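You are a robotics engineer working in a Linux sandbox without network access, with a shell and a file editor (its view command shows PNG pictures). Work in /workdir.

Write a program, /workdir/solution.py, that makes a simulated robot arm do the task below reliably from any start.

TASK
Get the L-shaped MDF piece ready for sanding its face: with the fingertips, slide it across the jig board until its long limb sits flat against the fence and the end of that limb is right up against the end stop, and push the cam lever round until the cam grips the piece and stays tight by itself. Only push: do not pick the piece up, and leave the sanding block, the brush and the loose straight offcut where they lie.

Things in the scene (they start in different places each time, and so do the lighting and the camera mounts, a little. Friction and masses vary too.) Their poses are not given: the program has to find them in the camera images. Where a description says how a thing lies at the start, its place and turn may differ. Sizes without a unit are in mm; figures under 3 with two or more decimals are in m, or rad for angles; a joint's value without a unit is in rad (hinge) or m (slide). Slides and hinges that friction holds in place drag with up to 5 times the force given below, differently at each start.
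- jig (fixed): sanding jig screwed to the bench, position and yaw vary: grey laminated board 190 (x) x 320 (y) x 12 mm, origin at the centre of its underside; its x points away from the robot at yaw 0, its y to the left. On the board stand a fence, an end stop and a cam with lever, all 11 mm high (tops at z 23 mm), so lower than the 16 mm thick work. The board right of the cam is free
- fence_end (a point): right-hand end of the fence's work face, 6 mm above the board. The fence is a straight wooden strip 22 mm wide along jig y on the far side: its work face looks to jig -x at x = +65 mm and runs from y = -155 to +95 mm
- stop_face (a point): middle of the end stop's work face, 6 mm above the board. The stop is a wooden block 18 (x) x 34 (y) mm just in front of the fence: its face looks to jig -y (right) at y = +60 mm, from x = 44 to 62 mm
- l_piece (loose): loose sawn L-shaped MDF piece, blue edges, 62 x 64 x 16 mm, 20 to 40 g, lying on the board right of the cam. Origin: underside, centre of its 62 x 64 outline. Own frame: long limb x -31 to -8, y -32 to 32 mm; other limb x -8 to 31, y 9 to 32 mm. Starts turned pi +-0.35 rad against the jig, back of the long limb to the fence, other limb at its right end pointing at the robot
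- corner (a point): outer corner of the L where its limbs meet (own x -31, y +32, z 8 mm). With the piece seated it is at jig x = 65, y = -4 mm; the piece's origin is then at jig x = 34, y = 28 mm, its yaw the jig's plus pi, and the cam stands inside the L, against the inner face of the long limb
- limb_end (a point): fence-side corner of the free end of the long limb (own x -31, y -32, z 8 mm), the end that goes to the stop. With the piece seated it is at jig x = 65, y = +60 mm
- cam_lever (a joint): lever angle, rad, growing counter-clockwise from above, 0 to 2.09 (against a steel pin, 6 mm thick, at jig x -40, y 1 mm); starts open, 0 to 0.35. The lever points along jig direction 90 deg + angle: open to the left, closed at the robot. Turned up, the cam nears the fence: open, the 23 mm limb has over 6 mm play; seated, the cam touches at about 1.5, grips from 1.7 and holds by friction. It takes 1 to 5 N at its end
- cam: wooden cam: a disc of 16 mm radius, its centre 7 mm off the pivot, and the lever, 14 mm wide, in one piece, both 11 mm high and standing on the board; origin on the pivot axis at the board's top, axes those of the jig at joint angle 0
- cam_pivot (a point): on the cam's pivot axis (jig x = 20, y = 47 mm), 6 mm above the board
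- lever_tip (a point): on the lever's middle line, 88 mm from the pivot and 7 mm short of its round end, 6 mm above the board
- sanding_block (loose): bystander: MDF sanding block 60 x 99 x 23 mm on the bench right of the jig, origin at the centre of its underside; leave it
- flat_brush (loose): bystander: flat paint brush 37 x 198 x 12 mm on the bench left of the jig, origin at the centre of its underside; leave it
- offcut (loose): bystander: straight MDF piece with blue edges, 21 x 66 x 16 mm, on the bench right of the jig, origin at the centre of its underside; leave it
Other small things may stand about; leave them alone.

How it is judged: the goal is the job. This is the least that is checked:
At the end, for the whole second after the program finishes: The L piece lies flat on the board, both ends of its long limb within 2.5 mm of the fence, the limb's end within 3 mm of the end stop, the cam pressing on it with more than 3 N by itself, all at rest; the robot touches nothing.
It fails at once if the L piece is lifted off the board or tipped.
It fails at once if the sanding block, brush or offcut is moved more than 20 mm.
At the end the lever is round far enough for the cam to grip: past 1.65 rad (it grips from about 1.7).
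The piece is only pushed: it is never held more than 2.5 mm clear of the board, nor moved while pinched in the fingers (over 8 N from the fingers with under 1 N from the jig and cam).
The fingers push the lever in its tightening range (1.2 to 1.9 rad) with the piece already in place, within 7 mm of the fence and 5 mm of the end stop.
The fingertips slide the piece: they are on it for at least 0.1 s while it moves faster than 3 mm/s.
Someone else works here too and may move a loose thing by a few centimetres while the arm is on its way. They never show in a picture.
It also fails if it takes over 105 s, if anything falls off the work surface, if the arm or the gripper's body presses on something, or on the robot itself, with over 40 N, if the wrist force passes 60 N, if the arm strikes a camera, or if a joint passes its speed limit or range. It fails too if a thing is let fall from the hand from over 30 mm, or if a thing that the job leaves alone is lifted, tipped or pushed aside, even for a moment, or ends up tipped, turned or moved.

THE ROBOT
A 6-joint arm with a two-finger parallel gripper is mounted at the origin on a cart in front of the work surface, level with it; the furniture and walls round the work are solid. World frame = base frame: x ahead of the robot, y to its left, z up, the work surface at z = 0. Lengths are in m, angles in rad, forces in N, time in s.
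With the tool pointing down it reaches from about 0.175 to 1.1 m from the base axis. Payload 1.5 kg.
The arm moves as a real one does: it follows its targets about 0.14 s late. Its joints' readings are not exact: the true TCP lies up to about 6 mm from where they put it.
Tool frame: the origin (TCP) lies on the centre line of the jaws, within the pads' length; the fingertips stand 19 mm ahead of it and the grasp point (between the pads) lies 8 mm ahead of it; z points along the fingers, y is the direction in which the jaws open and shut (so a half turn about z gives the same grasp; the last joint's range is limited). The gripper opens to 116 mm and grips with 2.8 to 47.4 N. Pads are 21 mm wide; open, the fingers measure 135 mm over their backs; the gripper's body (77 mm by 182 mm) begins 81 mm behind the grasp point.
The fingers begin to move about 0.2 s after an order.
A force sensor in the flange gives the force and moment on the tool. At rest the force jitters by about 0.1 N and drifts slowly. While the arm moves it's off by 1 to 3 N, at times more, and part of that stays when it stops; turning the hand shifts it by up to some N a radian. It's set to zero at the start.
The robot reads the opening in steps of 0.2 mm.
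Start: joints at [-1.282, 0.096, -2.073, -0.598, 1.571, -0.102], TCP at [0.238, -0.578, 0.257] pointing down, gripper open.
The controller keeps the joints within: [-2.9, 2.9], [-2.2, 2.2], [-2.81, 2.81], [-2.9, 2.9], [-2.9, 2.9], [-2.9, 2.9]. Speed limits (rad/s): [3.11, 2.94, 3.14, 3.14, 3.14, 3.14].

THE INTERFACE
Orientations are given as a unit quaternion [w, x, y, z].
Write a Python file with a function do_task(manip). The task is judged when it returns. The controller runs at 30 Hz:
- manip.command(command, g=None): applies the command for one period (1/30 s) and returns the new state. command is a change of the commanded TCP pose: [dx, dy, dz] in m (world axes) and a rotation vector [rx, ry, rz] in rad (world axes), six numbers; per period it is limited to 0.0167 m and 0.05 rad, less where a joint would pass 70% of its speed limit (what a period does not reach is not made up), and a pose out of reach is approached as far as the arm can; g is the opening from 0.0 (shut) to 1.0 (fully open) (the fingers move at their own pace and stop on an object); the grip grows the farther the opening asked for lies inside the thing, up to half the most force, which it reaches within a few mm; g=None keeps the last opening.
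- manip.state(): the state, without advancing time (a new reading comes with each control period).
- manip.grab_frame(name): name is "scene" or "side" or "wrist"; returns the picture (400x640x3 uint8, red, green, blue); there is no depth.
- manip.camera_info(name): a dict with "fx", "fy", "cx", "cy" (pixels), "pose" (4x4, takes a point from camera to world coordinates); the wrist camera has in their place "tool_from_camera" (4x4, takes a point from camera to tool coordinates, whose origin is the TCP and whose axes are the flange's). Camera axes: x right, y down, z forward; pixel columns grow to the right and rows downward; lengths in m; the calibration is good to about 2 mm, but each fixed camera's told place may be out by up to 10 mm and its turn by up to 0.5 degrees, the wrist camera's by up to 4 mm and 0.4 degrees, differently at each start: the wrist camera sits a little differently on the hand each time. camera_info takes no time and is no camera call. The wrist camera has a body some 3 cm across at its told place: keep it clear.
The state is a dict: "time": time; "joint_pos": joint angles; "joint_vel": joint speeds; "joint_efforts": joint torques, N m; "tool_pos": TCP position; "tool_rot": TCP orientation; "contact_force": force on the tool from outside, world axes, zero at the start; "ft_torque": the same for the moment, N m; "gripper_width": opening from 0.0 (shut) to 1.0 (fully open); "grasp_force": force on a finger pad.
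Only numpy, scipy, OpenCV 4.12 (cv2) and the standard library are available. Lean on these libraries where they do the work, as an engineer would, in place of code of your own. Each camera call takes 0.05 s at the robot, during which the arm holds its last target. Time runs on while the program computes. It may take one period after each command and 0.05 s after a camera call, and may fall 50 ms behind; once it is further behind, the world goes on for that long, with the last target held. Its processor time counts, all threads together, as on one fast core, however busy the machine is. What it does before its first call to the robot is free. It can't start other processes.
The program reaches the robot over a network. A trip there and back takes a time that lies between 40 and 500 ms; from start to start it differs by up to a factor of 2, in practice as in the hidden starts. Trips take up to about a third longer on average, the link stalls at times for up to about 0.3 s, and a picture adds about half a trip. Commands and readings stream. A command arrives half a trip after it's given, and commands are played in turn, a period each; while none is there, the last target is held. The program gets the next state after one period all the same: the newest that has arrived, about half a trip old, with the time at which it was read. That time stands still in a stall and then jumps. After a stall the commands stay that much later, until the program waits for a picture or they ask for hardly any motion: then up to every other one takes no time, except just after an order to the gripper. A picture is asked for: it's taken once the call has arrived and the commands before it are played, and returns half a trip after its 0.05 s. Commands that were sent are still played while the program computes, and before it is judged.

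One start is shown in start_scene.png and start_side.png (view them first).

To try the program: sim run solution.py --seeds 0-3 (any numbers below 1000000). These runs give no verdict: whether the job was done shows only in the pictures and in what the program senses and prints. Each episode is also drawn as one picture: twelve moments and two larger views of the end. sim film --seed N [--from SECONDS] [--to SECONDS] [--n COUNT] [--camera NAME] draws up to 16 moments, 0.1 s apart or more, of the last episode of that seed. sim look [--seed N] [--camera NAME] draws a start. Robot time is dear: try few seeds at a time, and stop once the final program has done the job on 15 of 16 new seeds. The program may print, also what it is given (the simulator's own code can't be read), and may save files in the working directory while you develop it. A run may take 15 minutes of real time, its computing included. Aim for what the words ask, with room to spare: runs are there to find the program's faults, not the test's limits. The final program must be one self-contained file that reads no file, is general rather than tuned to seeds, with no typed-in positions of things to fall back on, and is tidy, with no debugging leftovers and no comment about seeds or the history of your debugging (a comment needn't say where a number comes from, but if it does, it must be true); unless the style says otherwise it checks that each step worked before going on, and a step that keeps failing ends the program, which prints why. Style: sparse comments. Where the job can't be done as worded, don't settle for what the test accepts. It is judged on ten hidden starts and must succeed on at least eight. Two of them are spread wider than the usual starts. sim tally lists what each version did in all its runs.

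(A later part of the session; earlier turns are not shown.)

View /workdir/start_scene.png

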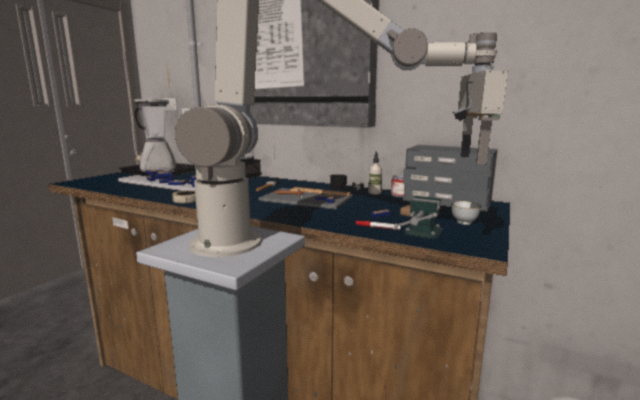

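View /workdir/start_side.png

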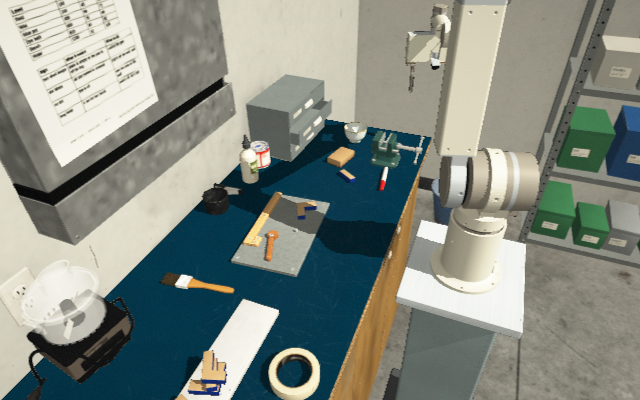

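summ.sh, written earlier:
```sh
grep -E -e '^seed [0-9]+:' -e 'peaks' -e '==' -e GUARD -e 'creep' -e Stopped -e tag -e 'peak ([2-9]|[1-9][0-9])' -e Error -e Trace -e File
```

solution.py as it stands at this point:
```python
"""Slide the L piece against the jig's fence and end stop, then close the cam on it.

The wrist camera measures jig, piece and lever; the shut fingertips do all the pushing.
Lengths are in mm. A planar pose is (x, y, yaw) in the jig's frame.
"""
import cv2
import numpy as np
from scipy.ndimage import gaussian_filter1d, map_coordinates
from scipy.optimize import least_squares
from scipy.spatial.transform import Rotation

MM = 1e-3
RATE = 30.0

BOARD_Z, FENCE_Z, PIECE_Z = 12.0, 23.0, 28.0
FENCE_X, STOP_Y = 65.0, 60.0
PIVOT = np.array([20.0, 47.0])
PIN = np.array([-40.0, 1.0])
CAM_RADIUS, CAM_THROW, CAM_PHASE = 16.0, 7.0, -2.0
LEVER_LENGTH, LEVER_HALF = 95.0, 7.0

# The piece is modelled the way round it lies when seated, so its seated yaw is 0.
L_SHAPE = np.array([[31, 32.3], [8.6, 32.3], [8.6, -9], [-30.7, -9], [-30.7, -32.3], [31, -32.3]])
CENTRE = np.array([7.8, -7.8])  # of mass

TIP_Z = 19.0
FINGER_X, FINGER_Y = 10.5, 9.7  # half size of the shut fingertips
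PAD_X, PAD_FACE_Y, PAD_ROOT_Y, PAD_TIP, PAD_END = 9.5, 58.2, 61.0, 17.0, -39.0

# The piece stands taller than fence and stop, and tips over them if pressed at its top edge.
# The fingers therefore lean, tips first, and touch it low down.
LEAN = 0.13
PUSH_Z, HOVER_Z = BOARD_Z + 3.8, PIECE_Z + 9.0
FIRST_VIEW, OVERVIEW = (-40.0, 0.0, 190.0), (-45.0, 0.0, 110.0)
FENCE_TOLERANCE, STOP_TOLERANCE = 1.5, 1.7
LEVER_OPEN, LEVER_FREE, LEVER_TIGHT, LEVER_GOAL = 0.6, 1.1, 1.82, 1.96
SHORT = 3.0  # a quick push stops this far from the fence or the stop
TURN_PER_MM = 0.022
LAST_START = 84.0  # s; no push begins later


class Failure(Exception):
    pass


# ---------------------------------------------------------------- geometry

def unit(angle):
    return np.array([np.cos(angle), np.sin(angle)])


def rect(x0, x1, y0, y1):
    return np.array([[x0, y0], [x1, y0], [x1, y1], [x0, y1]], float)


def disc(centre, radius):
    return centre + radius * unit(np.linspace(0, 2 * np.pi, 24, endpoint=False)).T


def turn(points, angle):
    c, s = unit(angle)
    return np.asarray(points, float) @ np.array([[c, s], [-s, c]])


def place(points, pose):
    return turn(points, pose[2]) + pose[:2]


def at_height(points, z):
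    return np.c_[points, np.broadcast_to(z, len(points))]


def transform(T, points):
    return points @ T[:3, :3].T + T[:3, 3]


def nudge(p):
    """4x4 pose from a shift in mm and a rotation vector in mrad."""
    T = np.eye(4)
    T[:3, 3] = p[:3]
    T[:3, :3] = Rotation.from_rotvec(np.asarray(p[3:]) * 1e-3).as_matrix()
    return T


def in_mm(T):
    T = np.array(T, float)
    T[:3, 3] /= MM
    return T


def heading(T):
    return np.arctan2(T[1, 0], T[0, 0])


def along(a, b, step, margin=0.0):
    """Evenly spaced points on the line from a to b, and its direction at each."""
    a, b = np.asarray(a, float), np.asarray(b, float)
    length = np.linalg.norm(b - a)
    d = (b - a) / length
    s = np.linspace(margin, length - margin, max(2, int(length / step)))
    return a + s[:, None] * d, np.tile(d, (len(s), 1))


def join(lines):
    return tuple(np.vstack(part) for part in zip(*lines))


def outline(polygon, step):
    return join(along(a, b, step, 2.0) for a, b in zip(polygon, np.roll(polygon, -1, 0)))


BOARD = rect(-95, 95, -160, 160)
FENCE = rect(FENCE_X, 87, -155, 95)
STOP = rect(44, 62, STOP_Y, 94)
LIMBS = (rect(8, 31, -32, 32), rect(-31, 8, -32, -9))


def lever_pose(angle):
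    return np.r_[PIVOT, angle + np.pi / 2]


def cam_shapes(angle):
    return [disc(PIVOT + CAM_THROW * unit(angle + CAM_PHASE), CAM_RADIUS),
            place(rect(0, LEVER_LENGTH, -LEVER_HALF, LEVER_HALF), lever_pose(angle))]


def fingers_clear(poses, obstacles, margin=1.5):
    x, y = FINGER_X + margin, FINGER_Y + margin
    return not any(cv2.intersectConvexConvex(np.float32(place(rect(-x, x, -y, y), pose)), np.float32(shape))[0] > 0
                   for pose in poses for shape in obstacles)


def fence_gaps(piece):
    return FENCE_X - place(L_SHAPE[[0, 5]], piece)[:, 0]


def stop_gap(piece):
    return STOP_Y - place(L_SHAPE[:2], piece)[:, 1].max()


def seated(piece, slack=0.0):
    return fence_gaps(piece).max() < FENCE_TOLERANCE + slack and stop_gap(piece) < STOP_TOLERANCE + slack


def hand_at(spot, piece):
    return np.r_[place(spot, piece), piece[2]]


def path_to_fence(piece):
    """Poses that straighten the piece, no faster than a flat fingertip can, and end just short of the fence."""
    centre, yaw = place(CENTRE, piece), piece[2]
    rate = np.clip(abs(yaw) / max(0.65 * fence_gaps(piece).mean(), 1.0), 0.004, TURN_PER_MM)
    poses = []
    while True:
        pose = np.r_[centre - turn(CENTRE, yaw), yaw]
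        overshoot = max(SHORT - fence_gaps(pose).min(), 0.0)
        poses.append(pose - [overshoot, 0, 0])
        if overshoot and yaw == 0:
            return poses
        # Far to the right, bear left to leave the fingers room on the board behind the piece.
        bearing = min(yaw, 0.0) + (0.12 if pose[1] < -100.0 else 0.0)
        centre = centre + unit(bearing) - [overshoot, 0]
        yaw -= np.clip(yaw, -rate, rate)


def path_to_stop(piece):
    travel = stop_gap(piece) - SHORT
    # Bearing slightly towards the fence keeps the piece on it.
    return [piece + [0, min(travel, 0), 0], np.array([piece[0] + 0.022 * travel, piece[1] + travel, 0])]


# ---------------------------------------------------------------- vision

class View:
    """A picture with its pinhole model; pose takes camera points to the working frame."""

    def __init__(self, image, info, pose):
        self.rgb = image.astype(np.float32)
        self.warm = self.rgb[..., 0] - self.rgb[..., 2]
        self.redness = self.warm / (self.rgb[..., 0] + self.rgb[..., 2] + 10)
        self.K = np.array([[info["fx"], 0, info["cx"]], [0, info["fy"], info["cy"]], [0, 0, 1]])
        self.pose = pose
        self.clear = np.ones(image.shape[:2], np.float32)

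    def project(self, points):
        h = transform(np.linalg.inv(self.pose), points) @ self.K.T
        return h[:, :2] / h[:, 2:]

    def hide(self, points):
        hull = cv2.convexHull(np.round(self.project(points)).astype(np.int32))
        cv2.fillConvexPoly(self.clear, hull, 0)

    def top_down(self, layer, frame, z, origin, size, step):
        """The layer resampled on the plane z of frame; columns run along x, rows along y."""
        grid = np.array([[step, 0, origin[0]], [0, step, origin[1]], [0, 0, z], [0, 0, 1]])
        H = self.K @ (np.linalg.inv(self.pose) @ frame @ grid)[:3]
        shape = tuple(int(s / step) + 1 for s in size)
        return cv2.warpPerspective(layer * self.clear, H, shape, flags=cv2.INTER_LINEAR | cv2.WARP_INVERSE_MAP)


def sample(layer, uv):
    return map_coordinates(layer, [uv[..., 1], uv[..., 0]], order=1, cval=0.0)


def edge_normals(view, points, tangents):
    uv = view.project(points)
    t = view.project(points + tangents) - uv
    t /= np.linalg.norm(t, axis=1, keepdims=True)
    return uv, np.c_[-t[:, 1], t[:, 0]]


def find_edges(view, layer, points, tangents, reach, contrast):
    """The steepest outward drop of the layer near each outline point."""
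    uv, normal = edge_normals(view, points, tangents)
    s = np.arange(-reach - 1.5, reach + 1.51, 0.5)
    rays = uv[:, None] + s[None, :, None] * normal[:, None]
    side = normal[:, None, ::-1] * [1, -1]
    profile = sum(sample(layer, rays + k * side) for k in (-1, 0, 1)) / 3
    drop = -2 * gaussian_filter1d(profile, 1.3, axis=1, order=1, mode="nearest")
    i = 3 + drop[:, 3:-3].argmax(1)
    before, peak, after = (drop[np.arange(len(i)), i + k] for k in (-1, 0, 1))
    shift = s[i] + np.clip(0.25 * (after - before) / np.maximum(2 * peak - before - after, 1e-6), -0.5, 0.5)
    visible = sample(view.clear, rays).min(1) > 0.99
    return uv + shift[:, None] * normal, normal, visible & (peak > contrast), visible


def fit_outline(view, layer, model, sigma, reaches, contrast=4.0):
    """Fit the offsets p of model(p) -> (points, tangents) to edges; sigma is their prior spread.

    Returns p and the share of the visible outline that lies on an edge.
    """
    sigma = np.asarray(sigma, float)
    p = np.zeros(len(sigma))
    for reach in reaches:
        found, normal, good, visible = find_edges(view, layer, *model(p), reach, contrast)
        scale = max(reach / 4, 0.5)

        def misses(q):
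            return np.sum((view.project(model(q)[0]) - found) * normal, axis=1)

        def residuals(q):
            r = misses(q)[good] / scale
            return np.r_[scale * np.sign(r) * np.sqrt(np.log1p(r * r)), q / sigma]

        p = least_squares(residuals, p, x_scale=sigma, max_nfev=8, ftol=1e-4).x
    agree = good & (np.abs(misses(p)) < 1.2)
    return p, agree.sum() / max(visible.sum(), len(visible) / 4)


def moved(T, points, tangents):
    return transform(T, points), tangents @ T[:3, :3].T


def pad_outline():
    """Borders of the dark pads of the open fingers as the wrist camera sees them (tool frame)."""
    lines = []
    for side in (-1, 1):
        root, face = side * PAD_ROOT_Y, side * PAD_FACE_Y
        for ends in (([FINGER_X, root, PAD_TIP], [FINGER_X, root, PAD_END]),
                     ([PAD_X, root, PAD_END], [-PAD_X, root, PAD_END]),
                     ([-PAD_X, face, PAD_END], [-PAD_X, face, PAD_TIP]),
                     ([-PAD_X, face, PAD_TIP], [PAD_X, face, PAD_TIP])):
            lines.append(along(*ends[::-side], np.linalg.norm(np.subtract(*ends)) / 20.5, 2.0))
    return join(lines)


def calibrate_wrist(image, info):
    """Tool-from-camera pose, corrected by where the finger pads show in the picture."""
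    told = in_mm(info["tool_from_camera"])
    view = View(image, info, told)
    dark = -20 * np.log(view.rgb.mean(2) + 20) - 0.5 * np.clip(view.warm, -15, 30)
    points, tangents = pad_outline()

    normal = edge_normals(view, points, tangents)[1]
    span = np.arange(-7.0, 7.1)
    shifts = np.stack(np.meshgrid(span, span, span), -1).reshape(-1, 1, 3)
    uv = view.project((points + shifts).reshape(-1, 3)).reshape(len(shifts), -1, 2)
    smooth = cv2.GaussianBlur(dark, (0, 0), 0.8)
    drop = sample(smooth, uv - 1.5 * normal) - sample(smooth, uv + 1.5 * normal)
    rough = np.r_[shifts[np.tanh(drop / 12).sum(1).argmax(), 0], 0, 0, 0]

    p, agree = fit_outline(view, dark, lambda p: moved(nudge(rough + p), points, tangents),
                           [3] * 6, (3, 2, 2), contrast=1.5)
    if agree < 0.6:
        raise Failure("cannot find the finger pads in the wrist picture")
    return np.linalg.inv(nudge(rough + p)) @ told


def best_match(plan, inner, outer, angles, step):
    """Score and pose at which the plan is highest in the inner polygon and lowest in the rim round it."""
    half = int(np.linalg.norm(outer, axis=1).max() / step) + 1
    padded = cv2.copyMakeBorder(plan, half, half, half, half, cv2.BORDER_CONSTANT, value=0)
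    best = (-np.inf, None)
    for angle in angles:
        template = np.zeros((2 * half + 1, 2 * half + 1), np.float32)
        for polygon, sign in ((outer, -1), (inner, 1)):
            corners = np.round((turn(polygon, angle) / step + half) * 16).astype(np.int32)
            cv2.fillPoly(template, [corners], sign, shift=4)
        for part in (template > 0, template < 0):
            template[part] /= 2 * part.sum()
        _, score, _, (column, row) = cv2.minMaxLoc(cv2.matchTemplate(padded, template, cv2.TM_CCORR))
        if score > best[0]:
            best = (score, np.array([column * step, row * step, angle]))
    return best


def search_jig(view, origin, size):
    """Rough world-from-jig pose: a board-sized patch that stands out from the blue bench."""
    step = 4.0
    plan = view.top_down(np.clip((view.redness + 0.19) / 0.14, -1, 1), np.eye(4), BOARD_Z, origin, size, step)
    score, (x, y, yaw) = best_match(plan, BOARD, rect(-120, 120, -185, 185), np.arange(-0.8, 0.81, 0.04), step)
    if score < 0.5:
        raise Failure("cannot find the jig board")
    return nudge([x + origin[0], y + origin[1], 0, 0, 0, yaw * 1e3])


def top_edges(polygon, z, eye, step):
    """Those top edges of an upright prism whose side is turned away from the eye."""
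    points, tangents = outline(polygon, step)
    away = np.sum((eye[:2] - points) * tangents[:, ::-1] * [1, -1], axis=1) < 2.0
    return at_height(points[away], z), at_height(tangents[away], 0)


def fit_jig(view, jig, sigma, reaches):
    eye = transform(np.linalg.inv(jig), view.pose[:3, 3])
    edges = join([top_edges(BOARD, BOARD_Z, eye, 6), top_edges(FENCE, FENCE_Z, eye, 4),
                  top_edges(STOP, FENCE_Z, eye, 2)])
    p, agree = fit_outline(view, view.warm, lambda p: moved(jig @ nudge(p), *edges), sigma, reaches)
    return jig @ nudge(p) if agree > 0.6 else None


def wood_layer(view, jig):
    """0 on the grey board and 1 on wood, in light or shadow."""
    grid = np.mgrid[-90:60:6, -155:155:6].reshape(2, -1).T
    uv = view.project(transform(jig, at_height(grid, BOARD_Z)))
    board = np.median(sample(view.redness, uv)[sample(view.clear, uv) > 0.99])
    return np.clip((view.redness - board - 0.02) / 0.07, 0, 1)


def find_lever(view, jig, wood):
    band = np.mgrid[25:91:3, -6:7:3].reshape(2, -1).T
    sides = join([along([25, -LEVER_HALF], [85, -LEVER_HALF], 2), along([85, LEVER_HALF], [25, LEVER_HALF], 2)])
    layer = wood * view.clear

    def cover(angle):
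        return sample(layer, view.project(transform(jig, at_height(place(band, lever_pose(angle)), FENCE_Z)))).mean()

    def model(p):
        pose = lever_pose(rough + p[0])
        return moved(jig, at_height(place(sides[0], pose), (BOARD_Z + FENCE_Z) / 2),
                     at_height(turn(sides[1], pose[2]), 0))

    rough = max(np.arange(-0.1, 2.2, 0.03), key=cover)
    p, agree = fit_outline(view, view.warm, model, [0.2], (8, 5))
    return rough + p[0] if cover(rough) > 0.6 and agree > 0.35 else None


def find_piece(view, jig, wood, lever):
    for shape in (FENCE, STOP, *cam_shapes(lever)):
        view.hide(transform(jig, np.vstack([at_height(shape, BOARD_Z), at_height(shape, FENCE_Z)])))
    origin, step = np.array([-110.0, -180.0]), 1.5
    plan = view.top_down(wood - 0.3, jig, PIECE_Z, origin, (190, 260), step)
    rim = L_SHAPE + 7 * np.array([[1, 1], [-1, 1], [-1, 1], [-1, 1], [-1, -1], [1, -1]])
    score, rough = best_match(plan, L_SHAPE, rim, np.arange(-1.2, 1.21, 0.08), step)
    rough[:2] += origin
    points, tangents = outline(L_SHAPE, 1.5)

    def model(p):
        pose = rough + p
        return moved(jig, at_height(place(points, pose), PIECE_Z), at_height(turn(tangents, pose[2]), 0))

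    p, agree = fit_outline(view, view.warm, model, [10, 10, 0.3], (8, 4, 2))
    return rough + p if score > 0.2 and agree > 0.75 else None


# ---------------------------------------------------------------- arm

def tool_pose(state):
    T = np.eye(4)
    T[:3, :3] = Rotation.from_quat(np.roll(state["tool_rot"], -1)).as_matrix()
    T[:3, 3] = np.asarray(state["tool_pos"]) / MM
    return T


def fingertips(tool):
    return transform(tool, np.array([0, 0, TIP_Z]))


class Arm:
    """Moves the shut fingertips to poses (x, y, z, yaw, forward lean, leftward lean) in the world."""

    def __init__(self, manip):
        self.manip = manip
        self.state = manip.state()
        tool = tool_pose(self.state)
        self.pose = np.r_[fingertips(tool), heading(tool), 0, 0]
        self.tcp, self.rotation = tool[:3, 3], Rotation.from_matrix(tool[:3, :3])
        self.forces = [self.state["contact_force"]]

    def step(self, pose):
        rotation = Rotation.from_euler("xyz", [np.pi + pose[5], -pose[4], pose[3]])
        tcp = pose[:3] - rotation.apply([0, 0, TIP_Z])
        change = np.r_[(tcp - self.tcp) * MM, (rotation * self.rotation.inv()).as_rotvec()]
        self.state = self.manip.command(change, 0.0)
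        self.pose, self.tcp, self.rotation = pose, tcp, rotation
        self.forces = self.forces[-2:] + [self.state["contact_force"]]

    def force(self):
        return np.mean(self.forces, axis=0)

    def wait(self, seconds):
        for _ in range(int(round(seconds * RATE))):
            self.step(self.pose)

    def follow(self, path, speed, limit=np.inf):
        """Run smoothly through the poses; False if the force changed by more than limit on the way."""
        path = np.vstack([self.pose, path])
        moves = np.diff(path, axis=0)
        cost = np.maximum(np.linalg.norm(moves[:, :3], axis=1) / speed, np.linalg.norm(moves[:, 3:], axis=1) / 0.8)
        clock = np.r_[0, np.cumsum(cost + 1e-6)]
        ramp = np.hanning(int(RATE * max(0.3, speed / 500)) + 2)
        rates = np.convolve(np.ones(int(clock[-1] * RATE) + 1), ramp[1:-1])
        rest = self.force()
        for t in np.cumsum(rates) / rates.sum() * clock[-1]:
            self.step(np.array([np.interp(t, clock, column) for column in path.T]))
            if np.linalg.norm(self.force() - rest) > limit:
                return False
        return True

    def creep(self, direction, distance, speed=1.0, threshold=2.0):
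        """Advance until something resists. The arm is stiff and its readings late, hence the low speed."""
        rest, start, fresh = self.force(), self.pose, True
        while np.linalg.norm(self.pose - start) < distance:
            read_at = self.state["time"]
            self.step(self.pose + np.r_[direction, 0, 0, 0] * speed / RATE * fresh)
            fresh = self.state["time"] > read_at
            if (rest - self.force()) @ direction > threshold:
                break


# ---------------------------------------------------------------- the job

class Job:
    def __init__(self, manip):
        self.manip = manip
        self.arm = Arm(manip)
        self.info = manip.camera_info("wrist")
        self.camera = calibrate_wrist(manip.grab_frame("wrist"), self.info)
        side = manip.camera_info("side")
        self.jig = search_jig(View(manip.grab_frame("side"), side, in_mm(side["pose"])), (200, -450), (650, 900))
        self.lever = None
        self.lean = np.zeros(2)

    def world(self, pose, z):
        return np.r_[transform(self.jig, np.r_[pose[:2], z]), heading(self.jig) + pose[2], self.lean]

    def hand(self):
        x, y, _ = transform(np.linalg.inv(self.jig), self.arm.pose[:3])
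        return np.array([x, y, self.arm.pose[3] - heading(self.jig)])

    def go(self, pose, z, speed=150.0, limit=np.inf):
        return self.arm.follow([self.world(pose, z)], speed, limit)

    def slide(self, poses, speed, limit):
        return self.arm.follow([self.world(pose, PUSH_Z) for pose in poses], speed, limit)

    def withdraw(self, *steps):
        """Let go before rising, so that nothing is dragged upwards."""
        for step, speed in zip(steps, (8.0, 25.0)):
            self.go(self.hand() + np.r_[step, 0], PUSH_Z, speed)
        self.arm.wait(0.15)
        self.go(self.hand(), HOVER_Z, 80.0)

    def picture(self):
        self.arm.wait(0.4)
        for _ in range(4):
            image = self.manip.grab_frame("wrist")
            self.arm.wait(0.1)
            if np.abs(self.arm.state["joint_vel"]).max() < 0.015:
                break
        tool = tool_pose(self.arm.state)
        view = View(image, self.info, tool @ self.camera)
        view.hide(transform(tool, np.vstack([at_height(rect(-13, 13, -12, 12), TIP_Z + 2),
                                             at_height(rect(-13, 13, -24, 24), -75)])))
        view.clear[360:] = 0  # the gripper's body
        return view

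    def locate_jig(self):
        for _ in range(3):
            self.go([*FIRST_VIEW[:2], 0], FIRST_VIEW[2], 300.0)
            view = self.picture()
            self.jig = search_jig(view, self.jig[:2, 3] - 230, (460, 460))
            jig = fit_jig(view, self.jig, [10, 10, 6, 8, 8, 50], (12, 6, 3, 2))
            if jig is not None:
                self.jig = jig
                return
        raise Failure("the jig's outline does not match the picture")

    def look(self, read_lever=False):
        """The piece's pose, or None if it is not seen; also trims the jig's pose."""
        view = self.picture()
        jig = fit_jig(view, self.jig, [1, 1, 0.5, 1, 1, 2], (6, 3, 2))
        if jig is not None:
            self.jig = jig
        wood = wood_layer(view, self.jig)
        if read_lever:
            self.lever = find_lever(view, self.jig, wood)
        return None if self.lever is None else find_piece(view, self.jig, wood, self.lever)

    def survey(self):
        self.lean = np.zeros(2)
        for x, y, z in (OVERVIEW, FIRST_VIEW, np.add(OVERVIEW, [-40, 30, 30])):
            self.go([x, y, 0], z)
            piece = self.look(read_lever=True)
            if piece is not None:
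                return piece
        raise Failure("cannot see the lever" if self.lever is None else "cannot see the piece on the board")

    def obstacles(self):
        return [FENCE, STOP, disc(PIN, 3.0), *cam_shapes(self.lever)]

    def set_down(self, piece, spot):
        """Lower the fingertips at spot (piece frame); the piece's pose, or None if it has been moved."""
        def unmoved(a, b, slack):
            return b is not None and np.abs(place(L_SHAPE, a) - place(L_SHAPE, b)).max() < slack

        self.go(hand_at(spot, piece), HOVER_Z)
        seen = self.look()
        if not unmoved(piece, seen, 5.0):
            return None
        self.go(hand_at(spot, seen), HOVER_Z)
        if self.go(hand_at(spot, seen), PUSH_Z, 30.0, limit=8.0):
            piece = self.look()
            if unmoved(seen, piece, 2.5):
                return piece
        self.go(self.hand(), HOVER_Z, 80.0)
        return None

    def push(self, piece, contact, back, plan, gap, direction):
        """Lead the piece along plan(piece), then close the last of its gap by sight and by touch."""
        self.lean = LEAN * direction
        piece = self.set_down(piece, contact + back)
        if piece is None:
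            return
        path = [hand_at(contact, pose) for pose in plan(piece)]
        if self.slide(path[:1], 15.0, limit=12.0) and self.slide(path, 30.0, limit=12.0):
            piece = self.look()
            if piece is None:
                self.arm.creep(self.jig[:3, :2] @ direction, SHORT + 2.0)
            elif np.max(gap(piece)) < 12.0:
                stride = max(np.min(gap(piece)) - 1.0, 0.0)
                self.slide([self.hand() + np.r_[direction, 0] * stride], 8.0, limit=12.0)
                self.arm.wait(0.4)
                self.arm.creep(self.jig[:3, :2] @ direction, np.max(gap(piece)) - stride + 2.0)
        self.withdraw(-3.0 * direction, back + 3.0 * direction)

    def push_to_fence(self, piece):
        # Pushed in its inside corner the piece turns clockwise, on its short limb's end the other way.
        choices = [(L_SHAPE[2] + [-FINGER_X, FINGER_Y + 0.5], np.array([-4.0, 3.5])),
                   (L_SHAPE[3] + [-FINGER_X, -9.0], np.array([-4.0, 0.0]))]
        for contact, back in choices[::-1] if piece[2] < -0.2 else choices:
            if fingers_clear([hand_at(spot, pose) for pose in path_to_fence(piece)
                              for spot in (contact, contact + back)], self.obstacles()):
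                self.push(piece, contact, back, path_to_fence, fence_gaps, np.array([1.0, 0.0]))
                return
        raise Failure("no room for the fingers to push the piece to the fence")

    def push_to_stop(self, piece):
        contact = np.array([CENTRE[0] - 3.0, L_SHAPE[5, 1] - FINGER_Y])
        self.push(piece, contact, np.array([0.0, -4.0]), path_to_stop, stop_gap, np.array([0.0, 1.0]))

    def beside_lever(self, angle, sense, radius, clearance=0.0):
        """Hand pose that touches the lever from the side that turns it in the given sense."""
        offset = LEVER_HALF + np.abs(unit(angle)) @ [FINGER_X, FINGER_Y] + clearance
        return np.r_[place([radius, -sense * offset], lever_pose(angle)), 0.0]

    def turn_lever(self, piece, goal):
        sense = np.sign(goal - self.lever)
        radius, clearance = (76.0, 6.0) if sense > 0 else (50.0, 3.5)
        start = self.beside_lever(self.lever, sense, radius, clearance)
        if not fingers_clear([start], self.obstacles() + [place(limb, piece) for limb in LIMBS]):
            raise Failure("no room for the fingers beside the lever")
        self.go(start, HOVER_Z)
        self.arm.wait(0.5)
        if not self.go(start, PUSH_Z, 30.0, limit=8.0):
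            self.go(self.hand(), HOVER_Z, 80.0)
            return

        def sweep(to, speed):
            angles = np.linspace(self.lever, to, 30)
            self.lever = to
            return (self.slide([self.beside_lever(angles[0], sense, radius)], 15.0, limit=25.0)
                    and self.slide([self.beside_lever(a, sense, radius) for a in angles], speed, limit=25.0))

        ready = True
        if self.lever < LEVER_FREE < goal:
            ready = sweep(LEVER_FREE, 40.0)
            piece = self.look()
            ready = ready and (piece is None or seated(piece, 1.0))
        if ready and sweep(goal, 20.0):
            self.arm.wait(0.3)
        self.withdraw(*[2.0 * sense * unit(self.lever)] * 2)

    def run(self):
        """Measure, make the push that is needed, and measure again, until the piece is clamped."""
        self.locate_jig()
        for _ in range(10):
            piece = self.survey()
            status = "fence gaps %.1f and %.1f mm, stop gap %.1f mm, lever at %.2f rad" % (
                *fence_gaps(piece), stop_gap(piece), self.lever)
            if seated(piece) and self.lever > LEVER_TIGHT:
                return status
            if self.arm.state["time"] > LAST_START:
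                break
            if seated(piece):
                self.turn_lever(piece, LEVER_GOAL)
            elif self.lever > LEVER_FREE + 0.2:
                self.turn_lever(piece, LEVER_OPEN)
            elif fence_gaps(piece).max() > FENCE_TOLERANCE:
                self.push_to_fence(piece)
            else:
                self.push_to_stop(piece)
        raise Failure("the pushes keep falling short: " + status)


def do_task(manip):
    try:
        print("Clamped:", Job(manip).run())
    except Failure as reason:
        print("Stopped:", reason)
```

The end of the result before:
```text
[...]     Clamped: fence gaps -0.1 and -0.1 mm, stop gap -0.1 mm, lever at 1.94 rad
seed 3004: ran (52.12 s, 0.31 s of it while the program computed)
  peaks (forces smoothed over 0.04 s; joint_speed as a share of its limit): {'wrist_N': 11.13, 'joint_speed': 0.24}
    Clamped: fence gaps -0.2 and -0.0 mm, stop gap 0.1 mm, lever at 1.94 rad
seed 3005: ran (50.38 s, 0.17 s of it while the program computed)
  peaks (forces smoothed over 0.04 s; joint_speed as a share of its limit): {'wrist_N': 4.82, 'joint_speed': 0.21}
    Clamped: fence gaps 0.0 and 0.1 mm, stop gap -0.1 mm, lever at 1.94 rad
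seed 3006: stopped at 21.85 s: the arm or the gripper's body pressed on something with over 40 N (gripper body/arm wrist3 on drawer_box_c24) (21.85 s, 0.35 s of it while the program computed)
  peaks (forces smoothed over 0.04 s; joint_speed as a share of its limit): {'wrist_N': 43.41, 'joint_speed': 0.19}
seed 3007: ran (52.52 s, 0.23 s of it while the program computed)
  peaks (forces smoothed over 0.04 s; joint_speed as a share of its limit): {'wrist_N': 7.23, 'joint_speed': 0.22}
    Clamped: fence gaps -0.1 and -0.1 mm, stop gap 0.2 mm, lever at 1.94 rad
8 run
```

```bash
cd /workdir; sim film --seed 3006 --from 19.5 --to 21.85 --n 4 --camera side; sim film --seed 3006 --from 19.5 --to 21.85 --n 4 --camera scene; ls -t pics | head -12; sim run dev.py --seeds 3006 | grep -v peak
```

```text
picture: /workdir/pics/part_6_3006.png
picture: /workdir/pics/part_7_3006.png
part_7_3006.png
part_6_3006.png
film_48_3007.png
film_48_3006.png
film_48_3005.png
film_48_3004.png
film_48_3003.png
film_48_3002.png
film_48_3001.png
film_48_3000.png
film_40_2007.png
film_40_2006.png
seed 3006: stopped at 21.55 s: the arm or the gripper's body pressed on something with over 40 N (gripper body/arm wrist3 on drawer_box_c24) (21.55 s, 0.11 s of it while the program computed)
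  printed:
    pic 3.9 cmd [-40.   0.   0.] tip [-40.    -0.99 190.76] F [-0.31 -1.44  0.11]
       jig [ 2.97 -0.53  4.6  -5.27 -5.93 16.3 ] 0.99
    pic 5.5 cmd [-45.   0.   0.] tip [-44.67  -0.5  110.87] F [ 0.34 -1.1   0.1 ]
       jig [-0.7   0.09 -0.74 -0.2  -0.11 -0.27] 0.97
       lever 0.02 1.0 1.0
       piece [ -2.88 -85.16   0.17] 0.47 1.0 [42.73 31.91] 108.12
    ==  fence gaps 42.7 and 31.9 mm, stop gap 108.1 mm, lever at 0.02 rad
    pic 7.3 cmd [ -9.49 -81.51   0.17] tip [ -9.26 -81.88  38.26] F [ 0.6  -1.41 -0.17]
       jig [ 0.8  -0.03  0.01 -0.18 -0.3   0.34] 1.0
       piece [ -3.   -85.19   0.17] 0.35 1.0 [42.76 32.09] 108.22
    pic 9.4 cmd [ -9.6  -81.53   0.17] tip [ -9.38 -82.08  16.65] F [ 0.53 -1.26  0.48]
       jig [-0.48  0.35 -0.14  0.01  0.02 -0.24] 0.94
       piece [ -2.87 -85.22   0.17] 0.33 1.0 [42.69 31.92] 108.2
    pic 12.2 cmd [ 29.1  -82.61   0.  ] tip [ 29.2  -83.05  16.57] F [ 0.08 -1.18  0.13]
       jig [ 0.24 -0.12 -0.34  0.11 -0.11 -0.02] 1.0
       piece [ 31.34 -84.15  -0.  ] 0.25 1.0 [2.5  2.82] 111.89
       rel [-2.49  1.65] [-1.9  1.2] -0.0 [ 0.08 -1.18  0.13]
       creep 14.8 1.73 3.32 [-2.06  0.01  0.25]
    pic 18.5 cmd [-45.  -0.   0.] tip [-44.7   -0.36 111.08] F [ 0.54 -1.37  0.18]
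       jig [-0.03  0.    0.66 -0.13  0.    0.36] 0.96
       lever 0.02 1.0 1.0
       piece [ 34.14 -82.7   -0.  ] 0.41 1.0 [-0.17 -0.12] 110.41
    ==  fence gaps -0.2 and -0.1 mm, stop gap 110.4 mm, lever at 0.02 rad
    pic 20.7 cmd [  38.91 -128.71   -0.  ] tip [  39.74 -131.18   39.26] F [-8.96 -1.13  9.14]
       jig [ 0.03 -0.36  0.01 -0.03  0.    0.07] 1.0
       piece [ 33.82 -82.62  -0.01] 0.37 1.0 [0.   0.37] 110.37
       GUARD [-2.12  3.14  8.76]
    tag 5592
seed 3006 drawn, picture: /workdir/pics/film_49_3006.png
1 run
```

View /workdir/pics/film_48_3006.png

View /workdir/pics/part_7_3006.png

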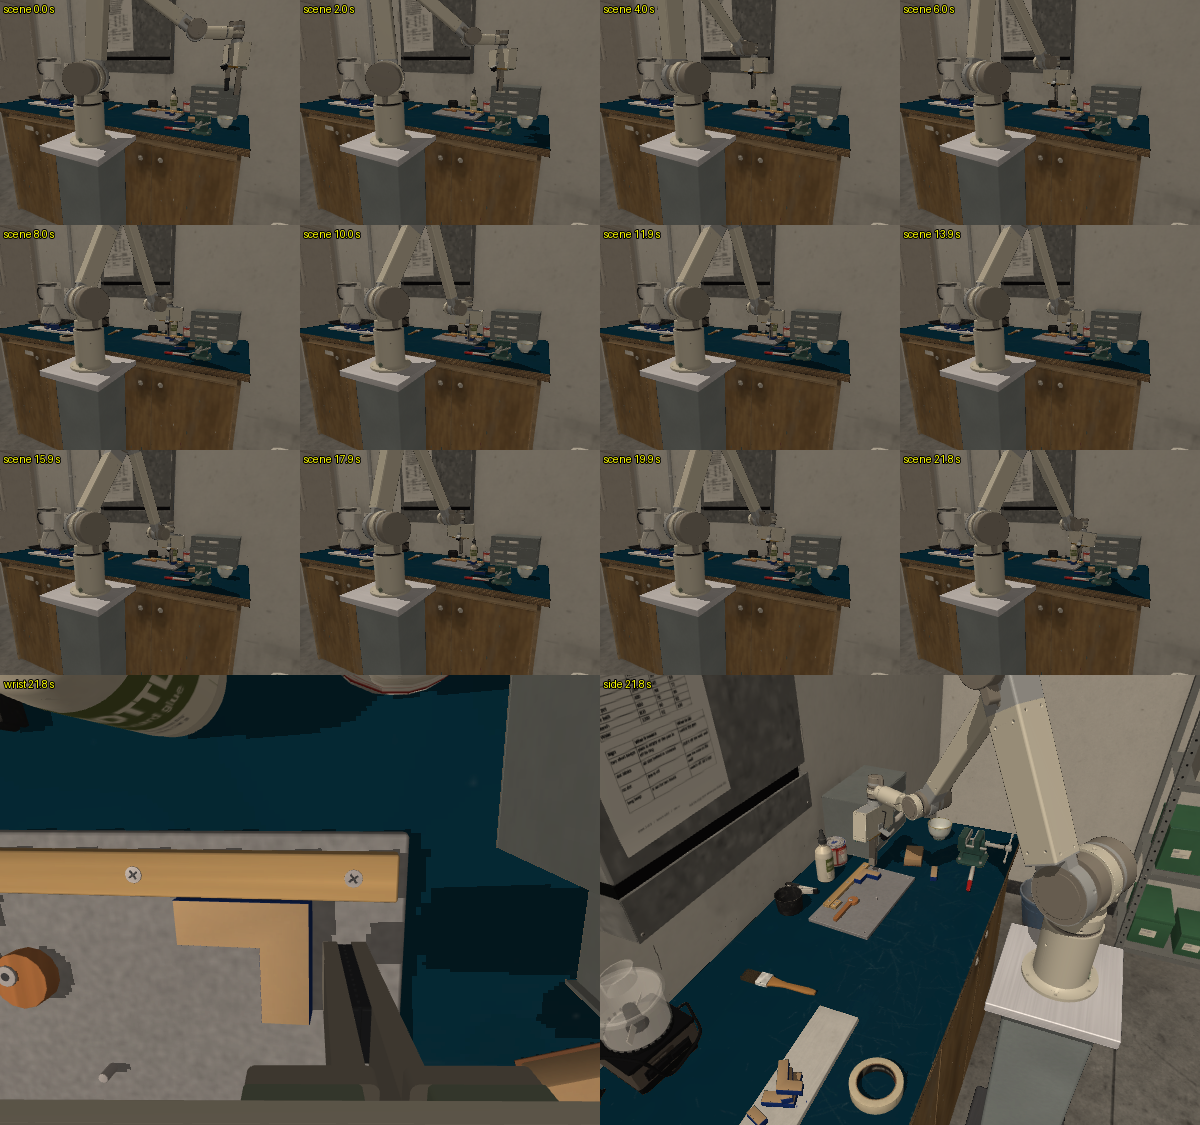

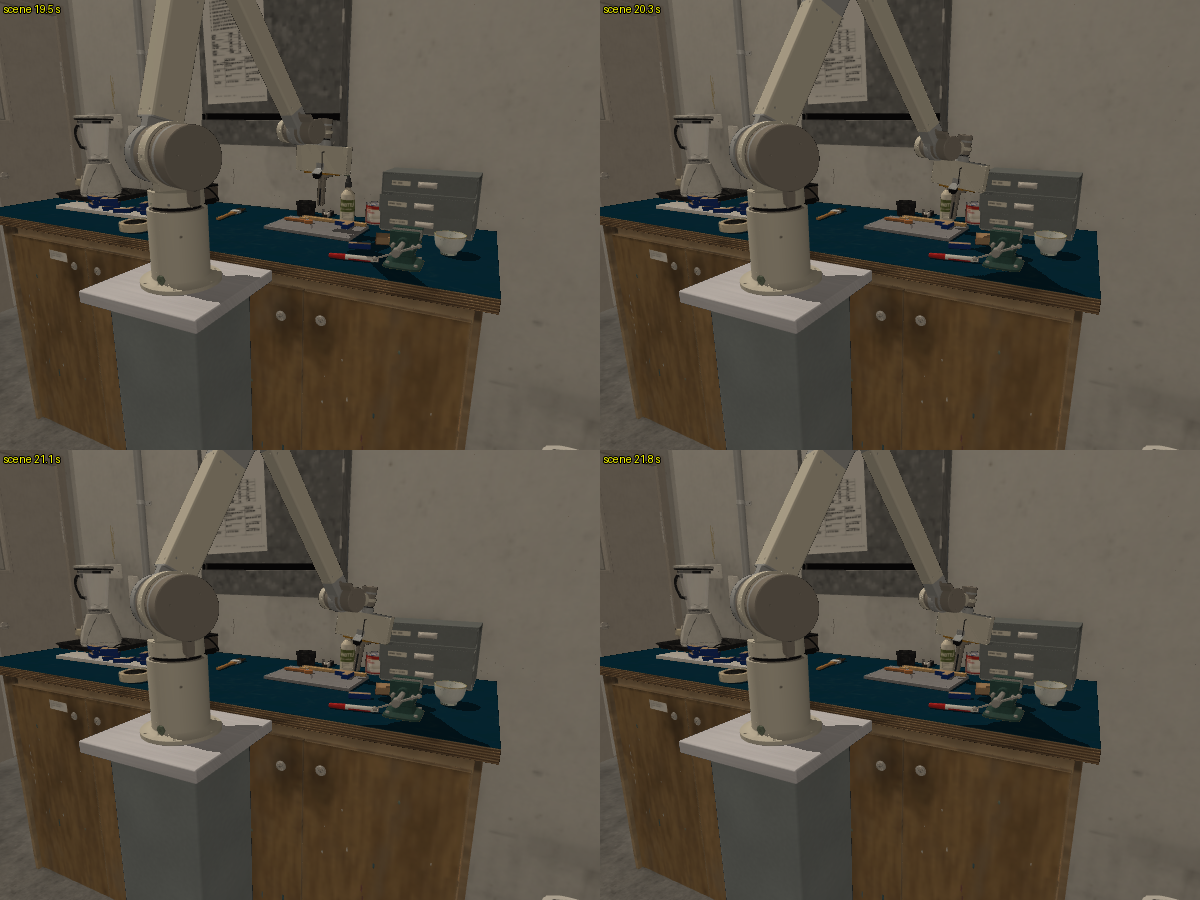

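```bash
cd /workdir; python3 - <<'E'
import pickle,cv2,numpy as np
np.set_printoptions(precision=2,suppress=True)
R=pickle.load(open('d/r5592.pkl','rb'))
print(R[1][2])
a=[cv2.resize(R[i][0][:,:,::-1],None,fx=1.5,fy=1.5) for i in (0,-1)]
b=[cv2.resize(cv2.imread(f)[y:y+150,x:x+240],None,fx=4,fy=4,interpolation=cv2.INTER_CUBIC) for f,x,y in (('start_side.png',190,60),('start_scene.png',320,110))]
cv2.imwrite('m.png',np.vstack([np.hstack(a),np.hstack(b)]))
E
```

View /workdir/m.png

```text
[[   1.      0.06   -0.01  584.92]
 [  -0.06    1.      0.01 -104.76]
 [   0.01   -0.01    1.      4.6 ]
 [   0.      0.      0.      1.  ]]
```

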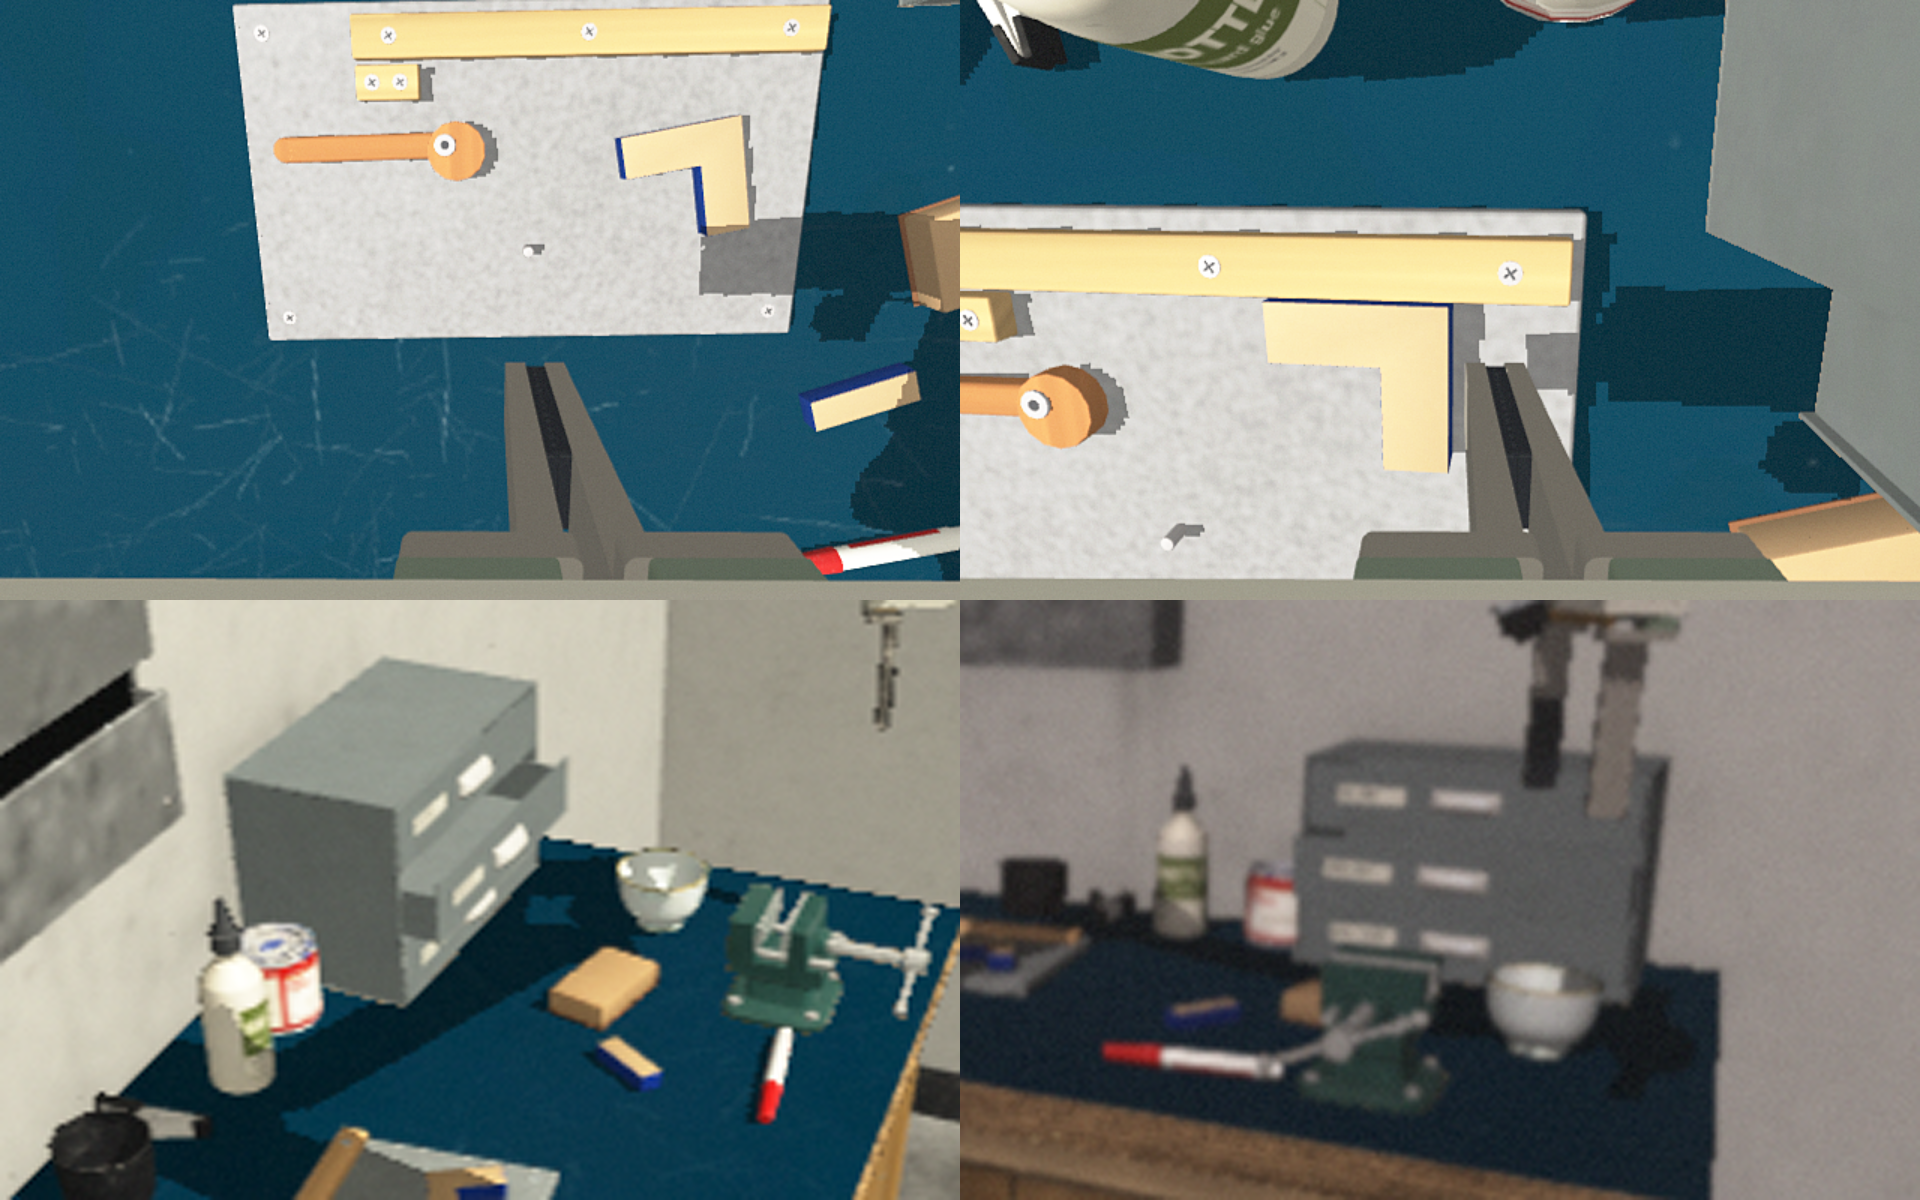

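```bash
cd /workdir; cat > t9.py <<'E'
import pickle
from solution import *
np.set_printoptions(precision=0,suppress=True)
r=pickle.load(open('d/p5216.pkl','rb')); si=r[0]['info']; info=r[1]['info']
im,T,J=pickle.load(open('d/r5592.pkl','rb'))[-1]
def ray(T,i,u,v): return T[:3,:3]@[(u-i['cx'])/i['fx'],(v-i['cy'])/i['fy'],1]
def hit(T,i,u,v,ax,val): d=ray(T,i,u,v); return T[:3,3]+d*(val-T[ax,3])/d[ax]
w=lambda u,v:((u-960)/1.5,v/1.5)
c=hit(T,info,*w(1706,231),2,4); print('box foot',c,hit(T,info,*w(1724,0),2,4))
for p in ((1831,289),(1815,411),(1799,413)): print(hit(T,info,*w(*p),1,c[1]))
print('bottle near foot',hit(T,info,*w(1275,79),2,4),'can',hit(T,info,*w(1565,22),2,4))
S=in_mm(si['pose']); s=lambda u,v:(190+u/4,60+(v-600)/4)
c=hit(S,si,*s(404,1005),2,0); print(c)
for p in ((396,808),(228,776),(437,885),(438,938)): print(hit(S,si,*s(*p),1,c[1]))
print('bottle');b=hit(S,si,*s(241,1075),2,0);print(b)
for p in ((220,900),(226,955),(200,985),(265,980)): print(hit(S,si,*s(*p),1,b[1]))
b=hit(S,si,*s(780,1010),2,0);print('vise',b,hit(S,si,*s(780,895),1,b[1]))
E
python3 t9.py
```

```text
box foot [ 659. -313.    4.] [ 733. -315.    4.]
[ 658. -313.   91.]
[ 629. -313.   89.]
[ 625. -313.   82.]
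bottle near foot [ 721. -163.    4.] can [ 731. -265.    4.]
[ 646. -287.    0.]
[ 643. -287.  196.]
[ 803. -287.  199.]
[ 608. -287.  130.]
[ 609. -287.   78.]
bottle
[ 730. -135.    0.]
[ 729. -135.  170.]
[ 730. -135.  119.]
[ 759. -135.   84.]
[ 696. -135.  103.]
vise [ 326. -400.    0.] [ 335. -400.  115.]
```

```bash
cd /workdir; python3 - <<'E'
for f in ('solution.py','dev.py'):
    s=open(f).read()
    def rep(a,b,n=1):
        global s
        assert s.count(a)==n,(a,s.count(a))
        s=s.replace(a,b)
    rep('Rotation.from_euler("xyz", [np.pi + pose[5], -pose[4], pose[3]])','Rotation.from_euler("yxz", [-pose[4], pose[5], pose[3]]) * POINTING_DOWN')
    rep('RATE = 30.0\n','RATE = 30.0\nPOINTING_DOWN = Rotation.from_euler("x", np.pi)\n')
    rep("np.r_[place(spot, piece), piece[2]]","np.r_[place(spot[:2], piece), piece[2] + spot[2]]")
    rep("""        return np.r_[transform(self.jig, np.r_[pose[:2], z]), heading""","""        z += FINGER_Y * abs(np.sin(self.lean[1]))  # keeps the lower fingertip off the board
        return np.r_[transform(self.jig, np.r_[pose[:2], z]), heading""")
    rep("        self.lean = LEAN * direction\n","")
    rep("self.withdraw(-3.0 * direction, back + 3.0 * direction)","self.withdraw(-3.0 * direction, back[:2] + 3.0 * direction)")
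    rep("""        choices = [(L_SHAPE[2] + [-FINGER_X, FINGER_Y + 0.5], np.array([-4.0, 3.5])),
                   (L_SHAPE[3] + [-FINGER_X, -9.0], np.array([-4.0, 0.0]))]
""","""        choices = [(np.r_[L_SHAPE[2] + [-FINGER_X, FINGER_Y + 0.5], 0], np.array([-4.0, 3.5, 0])),
                   (np.r_[L_SHAPE[3] + [-FINGER_X, -9.0], 0], np.array([-4.0, 0, 0]))]
        self.lean = np.array([LEAN, 0.0])
""")
    rep("""        contact = np.array([CENTRE[0] - 3.0, L_SHAPE[5, 1] - FINGER_Y])
        self.push(piece, contact, np.array([0.0, -4.0]),""","""        # Facing the stop and tilted towards the robot, the wide gripper stays over the board, clear of its neighbours.
        contact = np.array([CENTRE[0] - 3.0, L_SHAPE[5, 1] - FINGER_X, np.pi / 2])
        self.lean = np.array([LEAN, -0.24])
        self.push(piece, contact, np.array([0, -4.0, 0]),""")
    rep("pose[1] < -100.0","pose[1] < -90.0")
    open(f,'w').write(s)
E
sim run dev.py --seeds 3006,152,123 > o1.txt; grep -A42 '^seed 3006: ' o1.txt | tail -24; sh summ.sh < o1.txt
```

```text
    pic 12.2 cmd [ 29.1  -82.61   0.  ] tip [ 29.2  -83.05  16.57] F [ 0.08 -1.18  0.13]
       jig [ 0.24 -0.12 -0.34  0.11 -0.11 -0.02] 1.0
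       piece [ 31.35 -84.14  -0.  ] 0.25 1.0 [2.5  2.82] 111.88
       rel [-2.49  1.64] [-1.9  1.2  0. ] -0.0 [ 0.08 -1.18  0.13]
       peak 0.31 [-0.28  0.1  -0.07]
       creep 14.9 1.83 3.32 [-2.04 -0.17  0.08]
    pic 18.6 cmd [-45.  -0.   0.] tip [-44.67  -0.36 111.08] F [ 0.4  -1.41  0.41]
       jig [-0.01  0.    0.68 -0.13  0.03  0.41] 0.96
       lever 0.02 1.0 1.0
       piece [ 34.13 -82.36  -0.  ] 0.41 1.0 [-0.17 -0.08] 110.07
    ==  fence gaps -0.2 and -0.1 mm, stop gap 110.1 mm, lever at 0.02 rad
    pic 21.7 cmd [  38.87 -129.17    1.57] tip [  38.78 -129.26   40.03] F [ 2.24 -1.03  0.19]
       jig [-0.39 -1.07 -1.16  0.06  0.04 -1.19] 0.94
       piece [ 34.05 -82.31  -0.  ] 0.35 1.0 [-0.18  0.07] 110.05
       peak 0.78 [ 0.15 -0.3   0.13]
    pic 23.8 cmd [  38.68 -129.13    1.57] tip [  38.89 -129.5    18.95] F [ 2.5  -1.01  0.68]
       jig [-0.33  1.25  0.01 -0.27  0.05 -0.53] 0.76
       piece [ 33.98 -82.16  -0.  ] 0.34 1.0 [-0.05  0.09] 109.88
       peak 0.23 [-0.09  0.01 -0.16]
       peak 1.08 [-0.12 -0.45 -0.06]
    pic 29.0 cmd [ 41.13 -18.08   1.57] tip [ 41.31 -18.49  18.92] F [ 2.17 -1.25  0.35]
       jig [ 0.14  0.61  0.36 -0.26 -0.1   0.28] 0.79
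       piece [34.09 24.33 -0.  ] 0.31 1.0 [-0.13 -0.05] 3.39
       rel [  6.95 -43.02] [  4.8  -42.8    1.57] -0.0 [ 2.17 -1.25  0.35]
seed 3006: ran (52.27 s, 0.11 s of it while the program computed)
  peaks (forces smoothed over 0.04 s; joint_speed as a share of its limit): {'wrist_N': 12.72, 'joint_speed': 0.3}
    ==  fence gaps 42.7 and 31.9 mm, stop gap 108.1 mm, lever at 0.02 rad
       rel [-2.49  1.64] [-1.9  1.2  0. ] -0.0 [ 0.08 -1.18  0.13]
       creep 14.9 1.83 3.32 [-2.04 -0.17  0.08]
    ==  fence gaps -0.2 and -0.1 mm, stop gap 110.1 mm, lever at 0.02 rad
       rel [  6.95 -43.02] [  4.8  -42.8    1.57] -0.0 [ 2.17 -1.25  0.35]
       creep 31.8 1.8 3.0 [-0.65 -2.08 -0.08]
    ==  fence gaps -0.1 and -0.2 mm, stop gap -0.0 mm, lever at 0.02 rad
       peak 3.26 [1.2  3.03 0.04]
    ==  fence gaps -0.2 and -0.2 mm, stop gap -0.0 mm, lever at 1.94 rad
    tag 5592
seed 152: ran (51.64 s, 0.14 s of it while the program computed)
  peaks (forces smoothed over 0.04 s; joint_speed as a share of its limit): {'wrist_N': 10.95, 'joint_speed': 0.29}
    ==  fence gaps 42.5 and 30.6 mm, stop gap 93.9 mm, lever at 0.12 rad
       rel [-2.72  1.53] [-1.9  1.2  0. ] -0.01 [-1.1   3.66  0.29]
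       creep 14.8 1.9 3.59 [-2.22 -0.28  0.84]
    ==  fence gaps -0.2 and 0.0 mm, stop gap 97.2 mm, lever at 0.12 rad
       rel [  6.6  -43.32] [  4.8  -42.8    1.57] 0.0 [-5.26  3.36  0.08]
       creep 31.4 2.03 3.0 [ 0.46 -2.    1.55]
    ==  fence gaps -0.1 and 0.5 mm, stop gap -0.0 mm, lever at 0.11 rad
       peak 3.7 [ 2.59  0.83 -0.6 ]
       peak 4.44 [0.06 4.43 0.32]
    ==  fence gaps -0.2 and -0.1 mm, stop gap -0.1 mm, lever at 1.94 rad
    tag 7084
seed 123: ran (51.35 s, 0.12 s of it while the program computed)
  peaks (forces smoothed over 0.04 s; joint_speed as a share of its limit): {'wrist_N': 6.3, 'joint_speed': 0.3}
    ==  fence gaps 50.2 and 43.0 mm, stop gap 104.6 mm, lever at 0.29 rad
       rel [-2.96  1.97] [-1.9  1.2  0. ] -0.04 [-1.49 -1.54 -0.49]
       creep 15.3 2.83 5.53 [-2.11 -0.45  0.  ]
    ==  fence gaps -0.0 and 0.0 mm, stop gap 108.1 mm, lever at 0.29 rad
       rel [  6.61 -43.19] [  4.8  -42.8    1.57] 0.0 [-0.27 -4.05 -0.7 ]
       creep 31.7 1.73 3.0 [-0.59 -1.96  0.26]
    ==  fence gaps -0.0 and -0.0 mm, stop gap 0.0 mm, lever at 0.29 rad
       peak 2.71 [ 1.86  0.57 -0.14]
       peak 4.35 [1.77 3.97 0.21]
    ==  fence gaps 0.1 and 0.0 mm, stop gap 0.1 mm, lever at 1.93 rad
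    tag 7205
```

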